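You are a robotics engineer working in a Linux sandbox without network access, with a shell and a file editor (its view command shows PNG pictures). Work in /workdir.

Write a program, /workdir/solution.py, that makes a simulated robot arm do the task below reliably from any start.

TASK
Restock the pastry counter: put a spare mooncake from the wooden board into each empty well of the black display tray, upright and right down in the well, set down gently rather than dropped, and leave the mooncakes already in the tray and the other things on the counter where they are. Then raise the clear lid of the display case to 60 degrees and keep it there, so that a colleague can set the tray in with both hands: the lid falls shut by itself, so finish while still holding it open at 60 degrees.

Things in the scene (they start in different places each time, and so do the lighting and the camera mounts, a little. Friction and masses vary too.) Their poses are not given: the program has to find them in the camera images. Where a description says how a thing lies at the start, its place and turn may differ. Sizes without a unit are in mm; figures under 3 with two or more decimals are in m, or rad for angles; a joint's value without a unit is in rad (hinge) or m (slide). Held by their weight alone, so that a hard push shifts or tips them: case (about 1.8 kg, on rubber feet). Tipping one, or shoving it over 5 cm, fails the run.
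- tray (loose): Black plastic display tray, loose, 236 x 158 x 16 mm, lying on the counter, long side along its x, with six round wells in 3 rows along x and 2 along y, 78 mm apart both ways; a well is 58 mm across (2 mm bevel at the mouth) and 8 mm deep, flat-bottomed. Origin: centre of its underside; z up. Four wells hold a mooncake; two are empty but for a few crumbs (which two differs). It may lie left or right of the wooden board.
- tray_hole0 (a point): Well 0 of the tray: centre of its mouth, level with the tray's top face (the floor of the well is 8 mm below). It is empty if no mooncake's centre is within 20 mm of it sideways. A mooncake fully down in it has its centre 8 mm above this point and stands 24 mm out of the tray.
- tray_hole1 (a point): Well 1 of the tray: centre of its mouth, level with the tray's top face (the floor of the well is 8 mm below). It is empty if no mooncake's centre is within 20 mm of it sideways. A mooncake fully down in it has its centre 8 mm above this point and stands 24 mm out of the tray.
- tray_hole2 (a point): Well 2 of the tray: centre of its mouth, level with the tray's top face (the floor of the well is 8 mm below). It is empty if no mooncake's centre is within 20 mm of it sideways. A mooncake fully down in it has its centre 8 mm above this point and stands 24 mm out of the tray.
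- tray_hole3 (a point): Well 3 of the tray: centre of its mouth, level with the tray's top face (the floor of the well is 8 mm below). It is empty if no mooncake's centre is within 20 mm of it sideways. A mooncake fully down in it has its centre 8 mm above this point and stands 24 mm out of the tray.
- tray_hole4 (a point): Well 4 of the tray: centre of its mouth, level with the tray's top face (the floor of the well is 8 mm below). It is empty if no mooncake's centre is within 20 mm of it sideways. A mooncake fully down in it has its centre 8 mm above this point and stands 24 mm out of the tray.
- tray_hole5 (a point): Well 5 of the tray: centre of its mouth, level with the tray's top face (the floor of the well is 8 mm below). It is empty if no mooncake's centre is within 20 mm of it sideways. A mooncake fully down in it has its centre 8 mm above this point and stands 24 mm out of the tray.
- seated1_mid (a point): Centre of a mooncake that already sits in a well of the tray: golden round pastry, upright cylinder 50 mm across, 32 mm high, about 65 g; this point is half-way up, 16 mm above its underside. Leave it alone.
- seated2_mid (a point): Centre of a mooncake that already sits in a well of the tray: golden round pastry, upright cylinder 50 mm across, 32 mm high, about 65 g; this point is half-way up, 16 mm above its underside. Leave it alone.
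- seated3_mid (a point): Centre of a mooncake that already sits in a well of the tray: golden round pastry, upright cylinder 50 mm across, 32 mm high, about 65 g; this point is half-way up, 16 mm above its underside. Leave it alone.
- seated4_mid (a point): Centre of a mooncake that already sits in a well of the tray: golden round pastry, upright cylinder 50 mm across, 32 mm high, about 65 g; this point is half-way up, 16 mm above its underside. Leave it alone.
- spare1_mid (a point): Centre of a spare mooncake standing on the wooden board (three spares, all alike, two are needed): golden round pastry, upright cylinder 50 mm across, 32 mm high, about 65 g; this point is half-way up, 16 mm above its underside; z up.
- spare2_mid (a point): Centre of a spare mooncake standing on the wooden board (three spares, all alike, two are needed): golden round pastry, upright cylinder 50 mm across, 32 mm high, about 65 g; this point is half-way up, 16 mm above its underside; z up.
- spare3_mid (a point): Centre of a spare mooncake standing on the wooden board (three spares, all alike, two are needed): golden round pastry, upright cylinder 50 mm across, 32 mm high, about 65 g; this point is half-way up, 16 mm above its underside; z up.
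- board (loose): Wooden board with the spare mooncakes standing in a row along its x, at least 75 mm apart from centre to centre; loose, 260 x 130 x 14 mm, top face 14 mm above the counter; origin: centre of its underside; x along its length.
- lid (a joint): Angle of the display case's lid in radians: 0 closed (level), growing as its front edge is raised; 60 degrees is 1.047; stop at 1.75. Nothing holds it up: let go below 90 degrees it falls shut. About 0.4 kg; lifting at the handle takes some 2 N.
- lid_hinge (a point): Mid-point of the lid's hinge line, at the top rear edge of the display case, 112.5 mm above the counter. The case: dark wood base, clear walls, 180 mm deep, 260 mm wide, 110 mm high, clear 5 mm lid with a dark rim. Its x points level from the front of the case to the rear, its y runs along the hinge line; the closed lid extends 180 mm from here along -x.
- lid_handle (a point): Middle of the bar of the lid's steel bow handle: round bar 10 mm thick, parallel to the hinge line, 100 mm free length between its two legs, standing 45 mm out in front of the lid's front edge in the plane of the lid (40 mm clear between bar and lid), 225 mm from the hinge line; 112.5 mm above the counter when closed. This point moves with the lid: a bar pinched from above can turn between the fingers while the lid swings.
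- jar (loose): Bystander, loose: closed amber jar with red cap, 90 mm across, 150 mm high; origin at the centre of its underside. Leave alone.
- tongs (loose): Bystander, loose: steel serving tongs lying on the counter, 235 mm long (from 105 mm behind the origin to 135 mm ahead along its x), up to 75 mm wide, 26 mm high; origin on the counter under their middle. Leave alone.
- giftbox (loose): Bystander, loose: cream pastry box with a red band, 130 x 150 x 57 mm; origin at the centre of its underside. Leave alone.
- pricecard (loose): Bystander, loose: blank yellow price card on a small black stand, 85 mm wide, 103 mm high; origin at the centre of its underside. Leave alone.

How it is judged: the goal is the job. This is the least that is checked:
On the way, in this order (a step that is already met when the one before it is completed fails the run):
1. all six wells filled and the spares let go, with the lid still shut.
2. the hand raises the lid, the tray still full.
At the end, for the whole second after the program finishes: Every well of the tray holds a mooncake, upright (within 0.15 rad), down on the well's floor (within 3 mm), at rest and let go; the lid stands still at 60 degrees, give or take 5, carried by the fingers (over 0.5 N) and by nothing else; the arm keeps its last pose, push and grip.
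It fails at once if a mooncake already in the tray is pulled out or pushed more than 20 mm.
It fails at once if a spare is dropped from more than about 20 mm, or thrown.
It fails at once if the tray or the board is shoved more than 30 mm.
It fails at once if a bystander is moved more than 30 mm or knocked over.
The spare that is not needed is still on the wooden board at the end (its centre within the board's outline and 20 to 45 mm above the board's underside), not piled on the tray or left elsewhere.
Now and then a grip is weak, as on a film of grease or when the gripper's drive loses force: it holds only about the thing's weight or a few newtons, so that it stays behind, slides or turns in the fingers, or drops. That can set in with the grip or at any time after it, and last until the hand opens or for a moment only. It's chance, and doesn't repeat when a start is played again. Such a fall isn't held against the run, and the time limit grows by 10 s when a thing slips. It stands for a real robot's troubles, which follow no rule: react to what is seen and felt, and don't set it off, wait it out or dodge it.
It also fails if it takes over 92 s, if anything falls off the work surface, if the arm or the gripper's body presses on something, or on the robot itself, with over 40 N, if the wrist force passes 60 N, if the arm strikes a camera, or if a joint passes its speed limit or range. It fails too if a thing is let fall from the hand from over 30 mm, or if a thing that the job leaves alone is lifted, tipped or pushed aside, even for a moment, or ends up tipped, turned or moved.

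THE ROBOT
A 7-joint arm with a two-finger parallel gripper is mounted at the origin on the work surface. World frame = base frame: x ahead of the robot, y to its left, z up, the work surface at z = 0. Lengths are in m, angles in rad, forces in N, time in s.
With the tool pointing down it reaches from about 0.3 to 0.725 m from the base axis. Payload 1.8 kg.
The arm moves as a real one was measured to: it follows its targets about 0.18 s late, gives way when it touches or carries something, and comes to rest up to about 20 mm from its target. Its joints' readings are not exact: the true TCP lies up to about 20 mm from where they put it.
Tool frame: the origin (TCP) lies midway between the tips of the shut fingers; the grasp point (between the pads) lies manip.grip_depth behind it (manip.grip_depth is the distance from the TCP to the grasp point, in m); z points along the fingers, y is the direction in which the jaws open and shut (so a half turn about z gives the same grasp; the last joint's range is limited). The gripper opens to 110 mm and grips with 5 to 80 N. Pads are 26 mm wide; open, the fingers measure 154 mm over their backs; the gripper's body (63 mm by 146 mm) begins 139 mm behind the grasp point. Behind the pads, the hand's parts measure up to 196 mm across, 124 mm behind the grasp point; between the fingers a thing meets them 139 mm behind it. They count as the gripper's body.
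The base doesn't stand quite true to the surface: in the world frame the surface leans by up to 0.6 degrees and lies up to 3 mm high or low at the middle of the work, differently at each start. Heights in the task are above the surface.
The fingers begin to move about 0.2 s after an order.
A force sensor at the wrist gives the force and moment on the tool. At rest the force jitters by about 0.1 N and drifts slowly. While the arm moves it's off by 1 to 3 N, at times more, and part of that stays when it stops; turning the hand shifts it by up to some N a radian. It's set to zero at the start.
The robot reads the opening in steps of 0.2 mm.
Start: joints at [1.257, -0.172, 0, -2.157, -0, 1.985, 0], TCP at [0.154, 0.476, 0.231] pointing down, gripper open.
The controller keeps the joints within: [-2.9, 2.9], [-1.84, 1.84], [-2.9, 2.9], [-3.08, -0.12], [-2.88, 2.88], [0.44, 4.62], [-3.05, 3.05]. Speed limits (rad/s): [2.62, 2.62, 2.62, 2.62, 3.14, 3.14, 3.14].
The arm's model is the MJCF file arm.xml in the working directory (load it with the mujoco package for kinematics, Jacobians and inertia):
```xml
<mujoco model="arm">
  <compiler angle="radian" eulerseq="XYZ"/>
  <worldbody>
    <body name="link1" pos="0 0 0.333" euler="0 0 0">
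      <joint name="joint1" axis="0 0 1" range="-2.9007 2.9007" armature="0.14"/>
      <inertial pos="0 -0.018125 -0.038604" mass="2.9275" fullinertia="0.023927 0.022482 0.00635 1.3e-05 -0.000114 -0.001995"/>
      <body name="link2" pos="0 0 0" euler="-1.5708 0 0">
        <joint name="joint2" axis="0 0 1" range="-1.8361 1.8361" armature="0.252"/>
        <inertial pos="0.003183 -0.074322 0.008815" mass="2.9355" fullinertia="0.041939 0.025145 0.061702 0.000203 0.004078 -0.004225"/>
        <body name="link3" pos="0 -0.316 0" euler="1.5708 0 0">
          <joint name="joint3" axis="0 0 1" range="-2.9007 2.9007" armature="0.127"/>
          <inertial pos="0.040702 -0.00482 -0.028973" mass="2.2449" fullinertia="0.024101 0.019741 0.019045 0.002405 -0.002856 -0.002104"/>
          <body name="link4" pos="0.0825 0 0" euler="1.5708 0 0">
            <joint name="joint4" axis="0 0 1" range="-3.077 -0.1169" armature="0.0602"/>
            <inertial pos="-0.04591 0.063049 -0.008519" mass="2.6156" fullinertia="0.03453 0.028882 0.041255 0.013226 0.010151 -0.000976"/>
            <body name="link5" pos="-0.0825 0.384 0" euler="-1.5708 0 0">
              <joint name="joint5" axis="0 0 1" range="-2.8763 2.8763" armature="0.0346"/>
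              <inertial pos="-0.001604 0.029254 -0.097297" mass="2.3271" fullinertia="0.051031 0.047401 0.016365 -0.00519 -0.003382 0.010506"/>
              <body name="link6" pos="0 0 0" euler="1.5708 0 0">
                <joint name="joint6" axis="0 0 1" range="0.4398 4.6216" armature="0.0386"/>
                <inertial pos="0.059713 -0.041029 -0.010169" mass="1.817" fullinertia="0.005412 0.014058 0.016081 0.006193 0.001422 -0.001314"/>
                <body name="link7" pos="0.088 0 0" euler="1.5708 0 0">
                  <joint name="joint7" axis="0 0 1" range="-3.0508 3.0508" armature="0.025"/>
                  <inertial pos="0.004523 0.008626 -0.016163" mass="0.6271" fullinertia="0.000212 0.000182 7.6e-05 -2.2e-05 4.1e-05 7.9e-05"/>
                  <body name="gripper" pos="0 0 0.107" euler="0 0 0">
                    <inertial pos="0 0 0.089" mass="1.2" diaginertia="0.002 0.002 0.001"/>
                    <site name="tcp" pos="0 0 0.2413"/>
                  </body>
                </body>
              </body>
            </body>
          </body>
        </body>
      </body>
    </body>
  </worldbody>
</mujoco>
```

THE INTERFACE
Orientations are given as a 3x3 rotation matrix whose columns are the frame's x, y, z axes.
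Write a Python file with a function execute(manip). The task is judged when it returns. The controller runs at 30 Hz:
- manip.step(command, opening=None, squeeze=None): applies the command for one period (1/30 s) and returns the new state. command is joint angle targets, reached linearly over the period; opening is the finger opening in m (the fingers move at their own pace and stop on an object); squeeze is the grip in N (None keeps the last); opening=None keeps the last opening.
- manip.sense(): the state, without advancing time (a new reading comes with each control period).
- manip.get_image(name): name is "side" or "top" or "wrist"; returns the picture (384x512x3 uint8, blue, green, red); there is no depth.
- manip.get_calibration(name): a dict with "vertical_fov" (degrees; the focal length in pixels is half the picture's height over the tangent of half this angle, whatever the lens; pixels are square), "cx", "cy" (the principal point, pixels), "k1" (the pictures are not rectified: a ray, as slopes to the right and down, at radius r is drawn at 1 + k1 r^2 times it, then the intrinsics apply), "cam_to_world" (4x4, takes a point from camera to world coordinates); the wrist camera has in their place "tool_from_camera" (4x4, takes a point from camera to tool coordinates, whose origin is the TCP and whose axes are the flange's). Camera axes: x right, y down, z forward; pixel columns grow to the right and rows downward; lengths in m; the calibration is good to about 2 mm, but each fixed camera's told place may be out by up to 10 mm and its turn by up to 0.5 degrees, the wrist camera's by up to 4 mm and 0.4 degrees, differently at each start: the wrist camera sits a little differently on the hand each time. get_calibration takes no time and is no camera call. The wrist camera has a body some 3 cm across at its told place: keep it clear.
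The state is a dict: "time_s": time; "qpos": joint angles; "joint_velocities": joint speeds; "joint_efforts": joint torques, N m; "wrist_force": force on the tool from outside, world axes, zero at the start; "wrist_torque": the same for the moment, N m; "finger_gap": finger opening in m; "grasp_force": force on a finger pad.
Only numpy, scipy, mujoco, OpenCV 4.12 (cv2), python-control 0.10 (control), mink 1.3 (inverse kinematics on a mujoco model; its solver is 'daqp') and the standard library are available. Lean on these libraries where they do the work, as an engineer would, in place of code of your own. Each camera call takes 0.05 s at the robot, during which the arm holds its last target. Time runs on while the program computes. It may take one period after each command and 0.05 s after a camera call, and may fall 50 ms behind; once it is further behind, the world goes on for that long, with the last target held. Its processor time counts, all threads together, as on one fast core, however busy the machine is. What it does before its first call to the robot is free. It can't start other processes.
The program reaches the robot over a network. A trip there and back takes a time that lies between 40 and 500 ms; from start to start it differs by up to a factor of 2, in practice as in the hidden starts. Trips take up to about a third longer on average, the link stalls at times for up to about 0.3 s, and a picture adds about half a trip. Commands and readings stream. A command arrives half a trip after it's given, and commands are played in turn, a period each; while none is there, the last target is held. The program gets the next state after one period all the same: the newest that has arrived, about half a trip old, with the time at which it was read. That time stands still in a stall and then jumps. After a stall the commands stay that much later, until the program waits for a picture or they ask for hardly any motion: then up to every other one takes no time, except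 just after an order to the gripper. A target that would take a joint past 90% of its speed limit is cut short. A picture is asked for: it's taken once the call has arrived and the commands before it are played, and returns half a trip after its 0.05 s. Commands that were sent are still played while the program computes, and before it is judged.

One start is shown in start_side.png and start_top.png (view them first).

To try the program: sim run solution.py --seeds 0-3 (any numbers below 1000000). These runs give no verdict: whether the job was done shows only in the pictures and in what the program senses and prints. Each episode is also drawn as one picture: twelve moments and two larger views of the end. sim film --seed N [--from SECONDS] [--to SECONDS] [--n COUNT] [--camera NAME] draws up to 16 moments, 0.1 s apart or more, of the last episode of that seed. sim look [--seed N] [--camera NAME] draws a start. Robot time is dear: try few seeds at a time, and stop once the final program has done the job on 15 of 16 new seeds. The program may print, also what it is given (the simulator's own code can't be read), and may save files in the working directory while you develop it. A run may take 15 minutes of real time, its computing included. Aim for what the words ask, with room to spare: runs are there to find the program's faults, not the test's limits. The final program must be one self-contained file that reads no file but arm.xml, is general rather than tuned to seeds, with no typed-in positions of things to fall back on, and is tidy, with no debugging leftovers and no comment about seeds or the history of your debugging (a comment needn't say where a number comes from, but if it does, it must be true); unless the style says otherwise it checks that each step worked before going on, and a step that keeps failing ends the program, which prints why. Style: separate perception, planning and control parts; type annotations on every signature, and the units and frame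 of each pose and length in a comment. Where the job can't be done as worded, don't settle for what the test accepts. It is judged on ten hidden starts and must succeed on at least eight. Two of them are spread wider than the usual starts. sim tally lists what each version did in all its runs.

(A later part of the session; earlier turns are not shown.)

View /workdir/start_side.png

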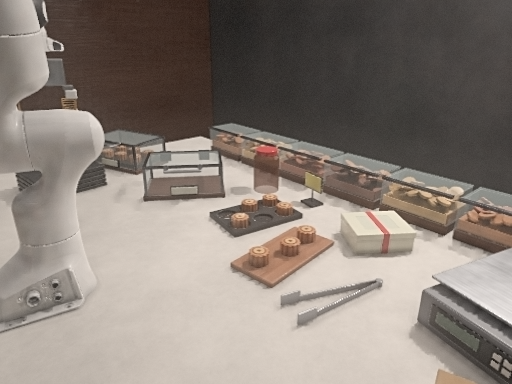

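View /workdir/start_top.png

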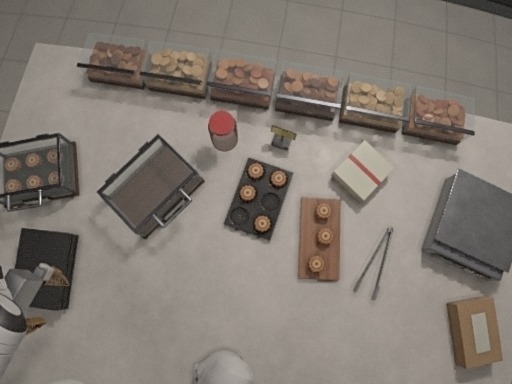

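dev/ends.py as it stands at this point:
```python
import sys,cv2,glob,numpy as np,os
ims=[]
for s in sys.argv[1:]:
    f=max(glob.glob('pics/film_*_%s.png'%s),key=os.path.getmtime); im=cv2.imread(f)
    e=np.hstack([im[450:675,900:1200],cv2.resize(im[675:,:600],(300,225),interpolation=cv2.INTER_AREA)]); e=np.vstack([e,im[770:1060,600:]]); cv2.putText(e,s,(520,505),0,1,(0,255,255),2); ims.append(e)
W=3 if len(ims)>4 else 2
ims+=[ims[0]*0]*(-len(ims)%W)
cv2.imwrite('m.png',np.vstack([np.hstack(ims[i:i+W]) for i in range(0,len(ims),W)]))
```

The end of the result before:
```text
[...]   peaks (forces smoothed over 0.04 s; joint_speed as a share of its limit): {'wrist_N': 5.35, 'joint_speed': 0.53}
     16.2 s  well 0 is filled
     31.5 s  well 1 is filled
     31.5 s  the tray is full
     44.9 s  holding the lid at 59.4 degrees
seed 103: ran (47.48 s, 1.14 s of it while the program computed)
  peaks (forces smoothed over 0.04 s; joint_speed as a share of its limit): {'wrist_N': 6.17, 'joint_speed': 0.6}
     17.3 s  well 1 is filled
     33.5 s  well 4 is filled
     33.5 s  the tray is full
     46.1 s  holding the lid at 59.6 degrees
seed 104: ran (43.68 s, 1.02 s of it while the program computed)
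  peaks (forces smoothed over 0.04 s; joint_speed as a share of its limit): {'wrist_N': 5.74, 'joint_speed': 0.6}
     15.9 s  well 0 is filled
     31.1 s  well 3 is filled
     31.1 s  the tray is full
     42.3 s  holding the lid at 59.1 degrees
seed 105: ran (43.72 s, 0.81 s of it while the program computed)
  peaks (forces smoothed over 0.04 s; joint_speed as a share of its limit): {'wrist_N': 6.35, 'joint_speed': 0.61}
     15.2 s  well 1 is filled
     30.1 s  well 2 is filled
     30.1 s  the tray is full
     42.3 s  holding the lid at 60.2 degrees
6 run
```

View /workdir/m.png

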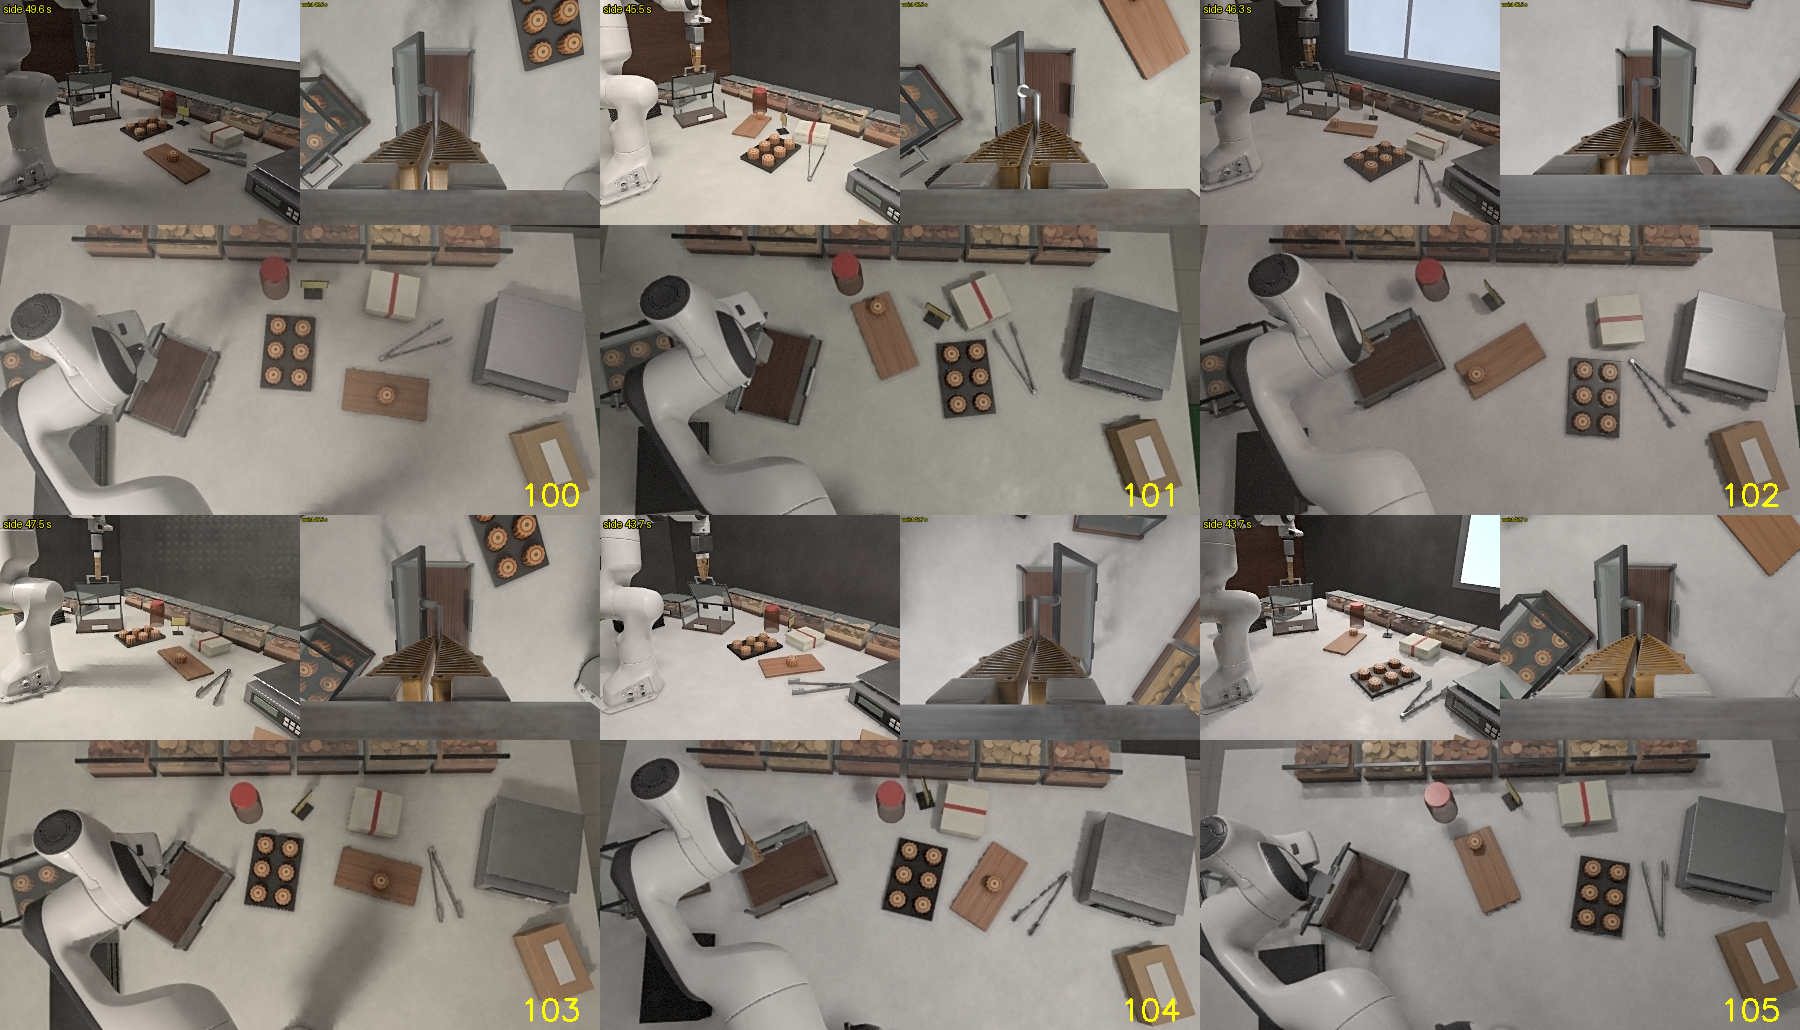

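```bash
cd /workdir; sim run solution.py --seeds 106-110 | grep -v -e drawn -e printed; python dev/ends.py 106 107 108 109 110
```

View /workdir/m.png

```text
seed 106: ran (48.29 s, 1.23 s of it while the program computed)
  peaks (forces smoothed over 0.04 s; joint_speed as a share of its limit): {'wrist_N': 7.01, 'joint_speed': 0.6}
     17.6 s  well 1 is filled
     33.0 s  well 2 is filled
     33.0 s  the tray is full
     46.9 s  holding the lid at 60.1 degrees
seed 107: ran (43.16 s, 1.12 s of it while the program computed)
  peaks (forces smoothed over 0.04 s; joint_speed as a share of its limit): {'wrist_N': 4.87, 'joint_speed': 0.61}
     15.2 s  well 0 is filled
     30.0 s  well 5 is filled
     30.0 s  the tray is full
     41.8 s  holding the lid at 60.5 degrees
seed 108: ran (40.56 s, 1.07 s of it while the program computed)
  peaks (forces smoothed over 0.04 s; joint_speed as a share of its limit): {'wrist_N': 5.28, 'joint_speed': 0.48}
     14.4 s  well 2 is filled
     27.7 s  well 4 is filled
     27.7 s  the tray is full
     39.2 s  holding the lid at 59.5 degrees
seed 109: ran (51.96 s, 1.4 s of it while the program computed)
  peaks (forces smoothed over 0.04 s; joint_speed as a share of its limit): {'wrist_N': 5.43, 'joint_speed': 0.59}
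      8.9 s  the spare slipped and stayed behind
     22.8 s  well 2 is filled
     39.7 s  well 5 is filled
     39.7 s  the tray is full
     50.6 s  holding the lid at 59.7 degrees
seed 110: ran (43.92 s, 1.27 s of it while the program computed)
  peaks (forces smoothed over 0.04 s; joint_speed as a share of its limit): {'wrist_N': 4.19, 'joint_speed': 0.6}
     16.1 s  well 1 is filled
     31.3 s  well 3 is filled
     31.3 s  the tray is full
     42.5 s  holding the lid at 59.6 degrees
5 run
```

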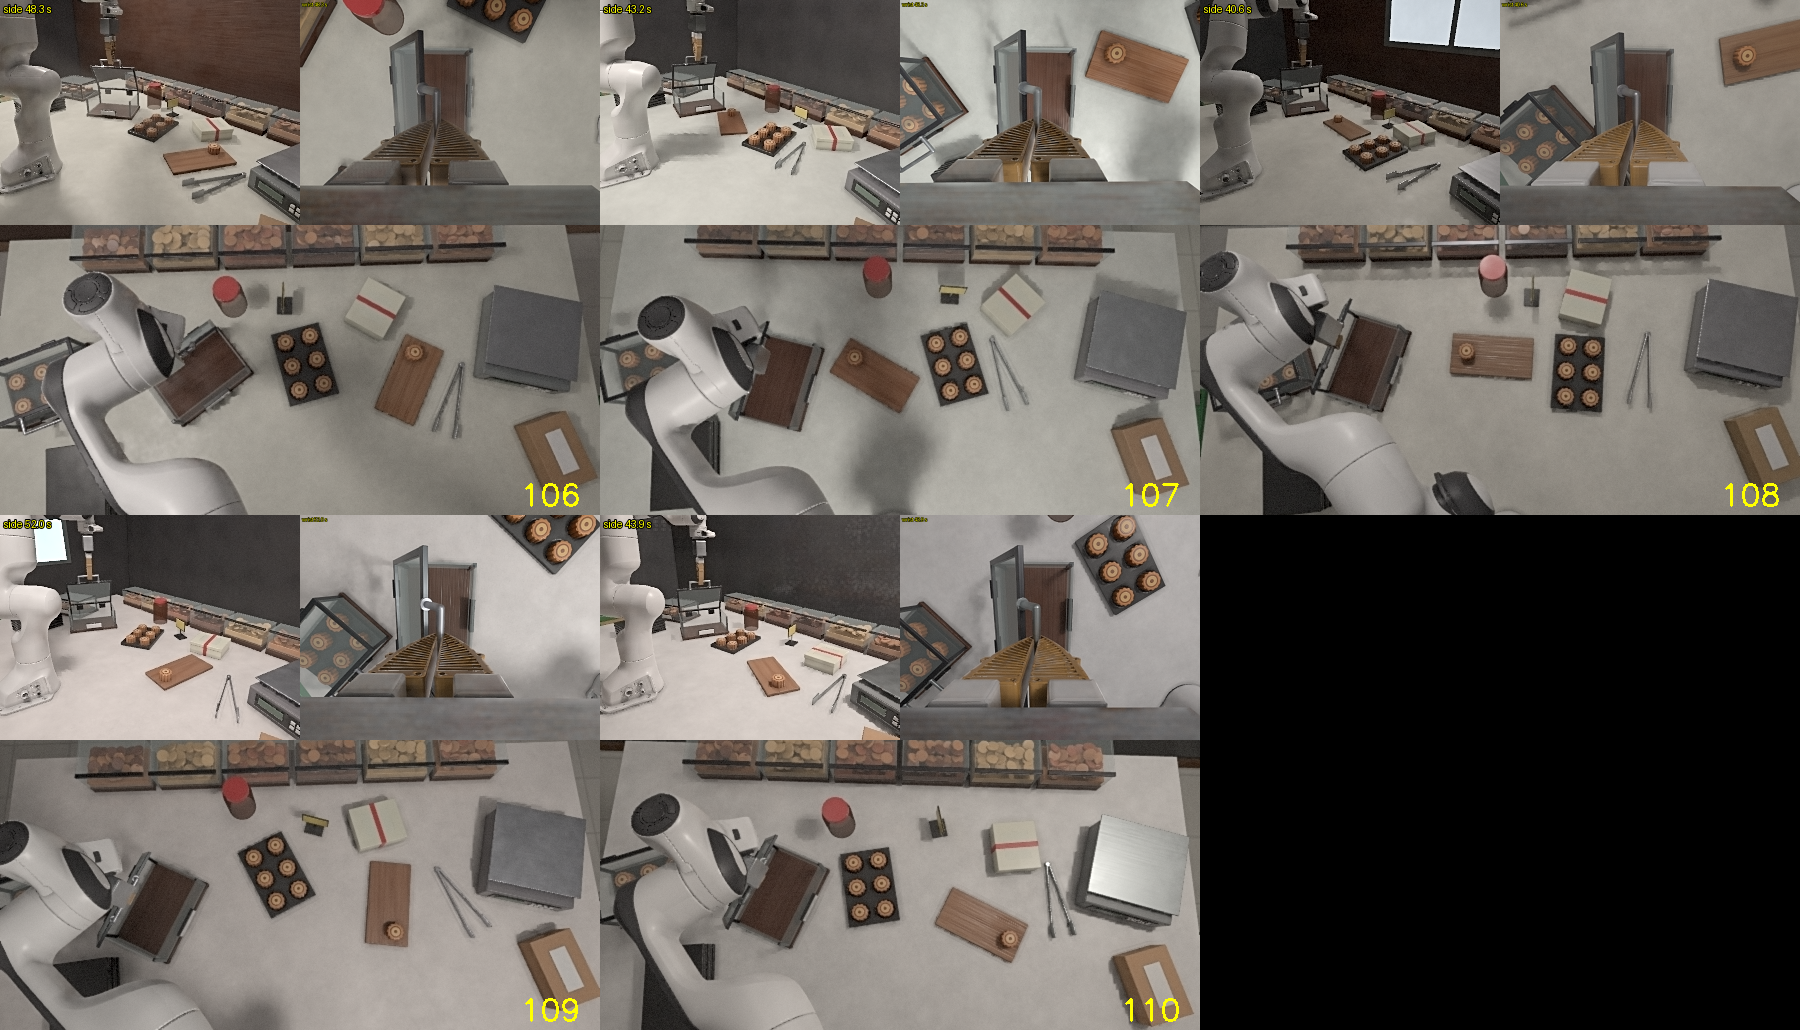

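```bash
cd /workdir; sim run solution.py --seeds 111-115 | grep -v -e drawn -e printed; python dev/ends.py 111 112 113 114 115; sim tally | tail -25
```

View /workdir/m.png

```text
seed 111: ran (47.96 s, 1.52 s of it while the program computed)
  peaks (forces smoothed over 0.04 s; joint_speed as a share of its limit): {'wrist_N': 5.0, 'joint_speed': 0.6}
     17.6 s  well 0 is filled
     34.6 s  well 3 is filled
     34.6 s  the tray is full
     46.6 s  holding the lid at 59.9 degrees
seed 112: ran (43.21 s, 1.47 s of it while the program computed)
  peaks (forces smoothed over 0.04 s; joint_speed as a share of its limit): {'wrist_N': 6.37, 'joint_speed': 0.6}
     16.1 s  well 0 is filled
     30.5 s  well 3 is filled
     30.5 s  the tray is full
     41.9 s  holding the lid at 59.0 degrees
seed 113: ran (44.88 s, 1.36 s of it while the program computed)
  peaks (forces smoothed over 0.04 s; joint_speed as a share of its limit): {'wrist_N': 5.36, 'joint_speed': 0.61}
     15.9 s  well 1 is filled
     31.4 s  well 4 is filled
     31.4 s  the tray is full
     43.5 s  holding the lid at 60.2 degrees
seed 114: ran (45.12 s, 1.37 s of it while the program computed)
  peaks (forces smoothed over 0.04 s; joint_speed as a share of its limit): {'wrist_N': 6.33, 'joint_speed': 0.61}
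     17.0 s  well 0 is filled
     32.9 s  well 2 is filled
     32.9 s  the tray is full
     43.7 s  holding the lid at 59.3 degrees
seed 115: ran (45.83 s, 0.95 s of it while the program computed)
  peaks (forces smoothed over 0.04 s; joint_speed as a share of its limit): {'wrist_N': 5.59, 'joint_speed': 0.61}
     15.4 s  well 2 is filled
     32.6 s  well 4 is filled
     32.6 s  the tray is full
     44.5 s  holding the lid at 60.2 degrees
5 run
version 1, dev/p0.py: 1 runs, on seeds 0; peak wrist force 0 N, highest fall 0 mm, largest shift of a thing to be left alone 0 mm
version 2, dev/p0.py: 12 runs, on seeds 0-11; peak wrist force 0 N, highest fall 0 mm, largest shift of a thing to be left alone 0 mm
version 3, dev/p0.py: 10 runs, on seeds 0-9; peak wrist force 0 N, highest fall 0 mm, largest shift of a thing to be left alone 0 mm
version 4, dev/p1.py: 1 runs, on seeds 0; peak wrist force 10 N, highest fall 0 mm, largest shift of a thing to be left alone 0 mm
version 5, dev/run.py: 1 runs, on seeds 0; peak wrist force 6 N, highest fall 0 mm, largest shift of a thing to be left alone 0 mm
version 6, dev/run.py: 4 runs, on seeds 1-4; peak wrist force 7 N, highest fall 0 mm, largest shift of a thing to be left alone 0 mm
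version 7, dev/run.py: 6 runs, on seeds 5-10; peak wrist force 8 N, highest fall 0 mm, largest shift of a thing to be left alone 0 mm
version 8, dev/f_11.py: 1 runs, on seeds 11; peak wrist force 6 N, highest fall 34 mm, largest shift of a thing to be left alone 0 mm
version 9, dev/f_12.py: 1 runs, on seeds 12; peak wrist force 8 N, highest fall 30 mm, largest shift of a thing to be left alone 0 mm
version 10, dev/f_13.py: 1 runs, on seeds 13; peak wrist force 8 N, highest fall 17 mm, largest shift of a thing to be left alone 0 mm
version 11, solution.py as it stands: 16 runs, on seeds 100-115; peak wrist force 8 N, highest fall 0 mm, largest shift of a thing to be left alone 0 mm
```

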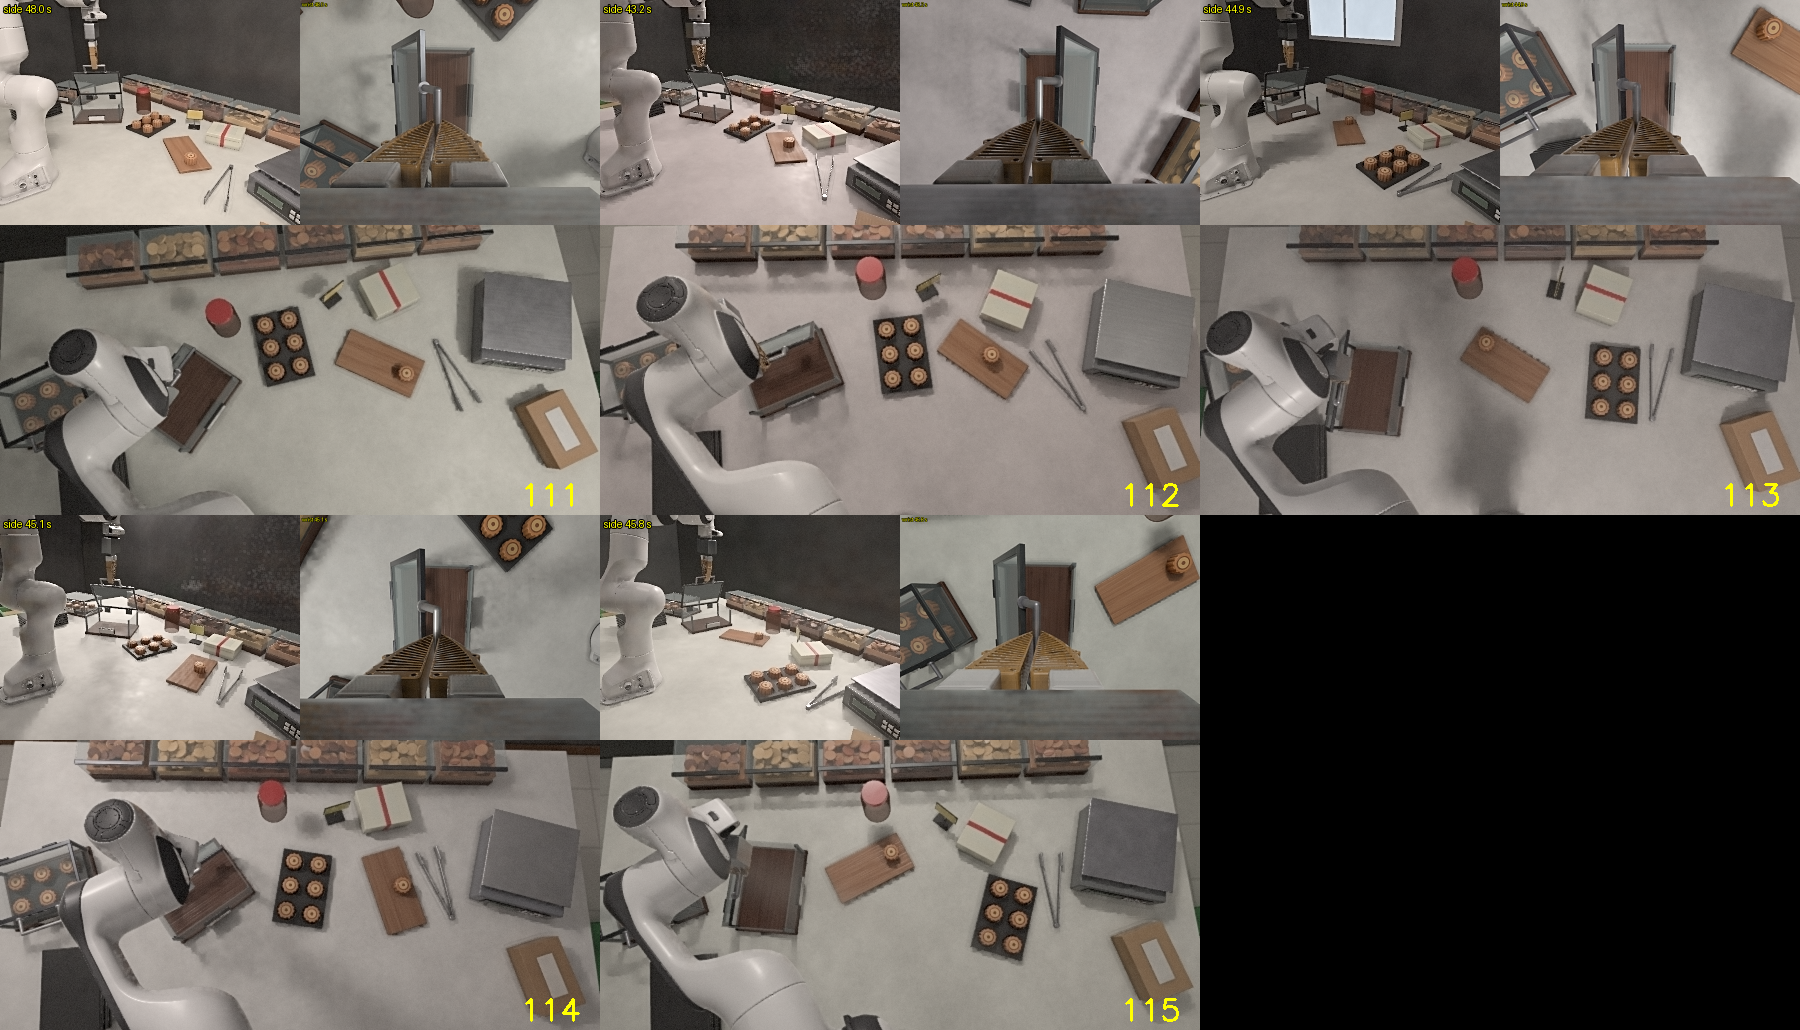

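```bash
cd /workdir; python - <<'E'
import ast
t=ast.parse(open('solution.py').read())
print('unannotated:',[n.name for n in ast.walk(t) if isinstance(n,ast.FunctionDef) and (n.returns is None or any(a.annotation is None and a.arg!='self' for a in n.args.args))])
E
grep -n -i -E "seed|dbg|pickle|open\(|TODO" solution.py; grep -n -E "\.move\(|measure_cake\(" solution.py
```

```text
unannotated: []
305:def measure_cake(view: View, guess: Array, tilt_spread: float) -> Cake | None:
328:        cake = measure_cake(view, top, tilt_spread)
415:    cakes = {well: measure_cake(view, rings[ring], 0.05) for well, ring in zip(*np.nonzero(misses[best] < 0.012))}
1194:        if not robot.move(np.r_[hand[:2], height, hand[3]], speed, lambda: loaded and robot.gap < EMPTY_GAP):
1201:            self.robot.move(np.r_[hand[:2], height, hand[3]], 0.25)
1205:        if not self.robot.move(hand, speed, self.robot.bump_guard(7.0)):
1211:        robot.move(hand, 0.035, lambda: robot.force[2] - before > 2.5)
1326:        reached = robot.move(hand, 0.1, robot.bump_guard(7.0))
1348:        upright = [measure_cake(view, top, 0.05) for top in rings]
1364:        robot.move(np.r_[hand[:2], floor + 0.04, hand[3]], 0.12, robot.bump_guard(5.0))
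```

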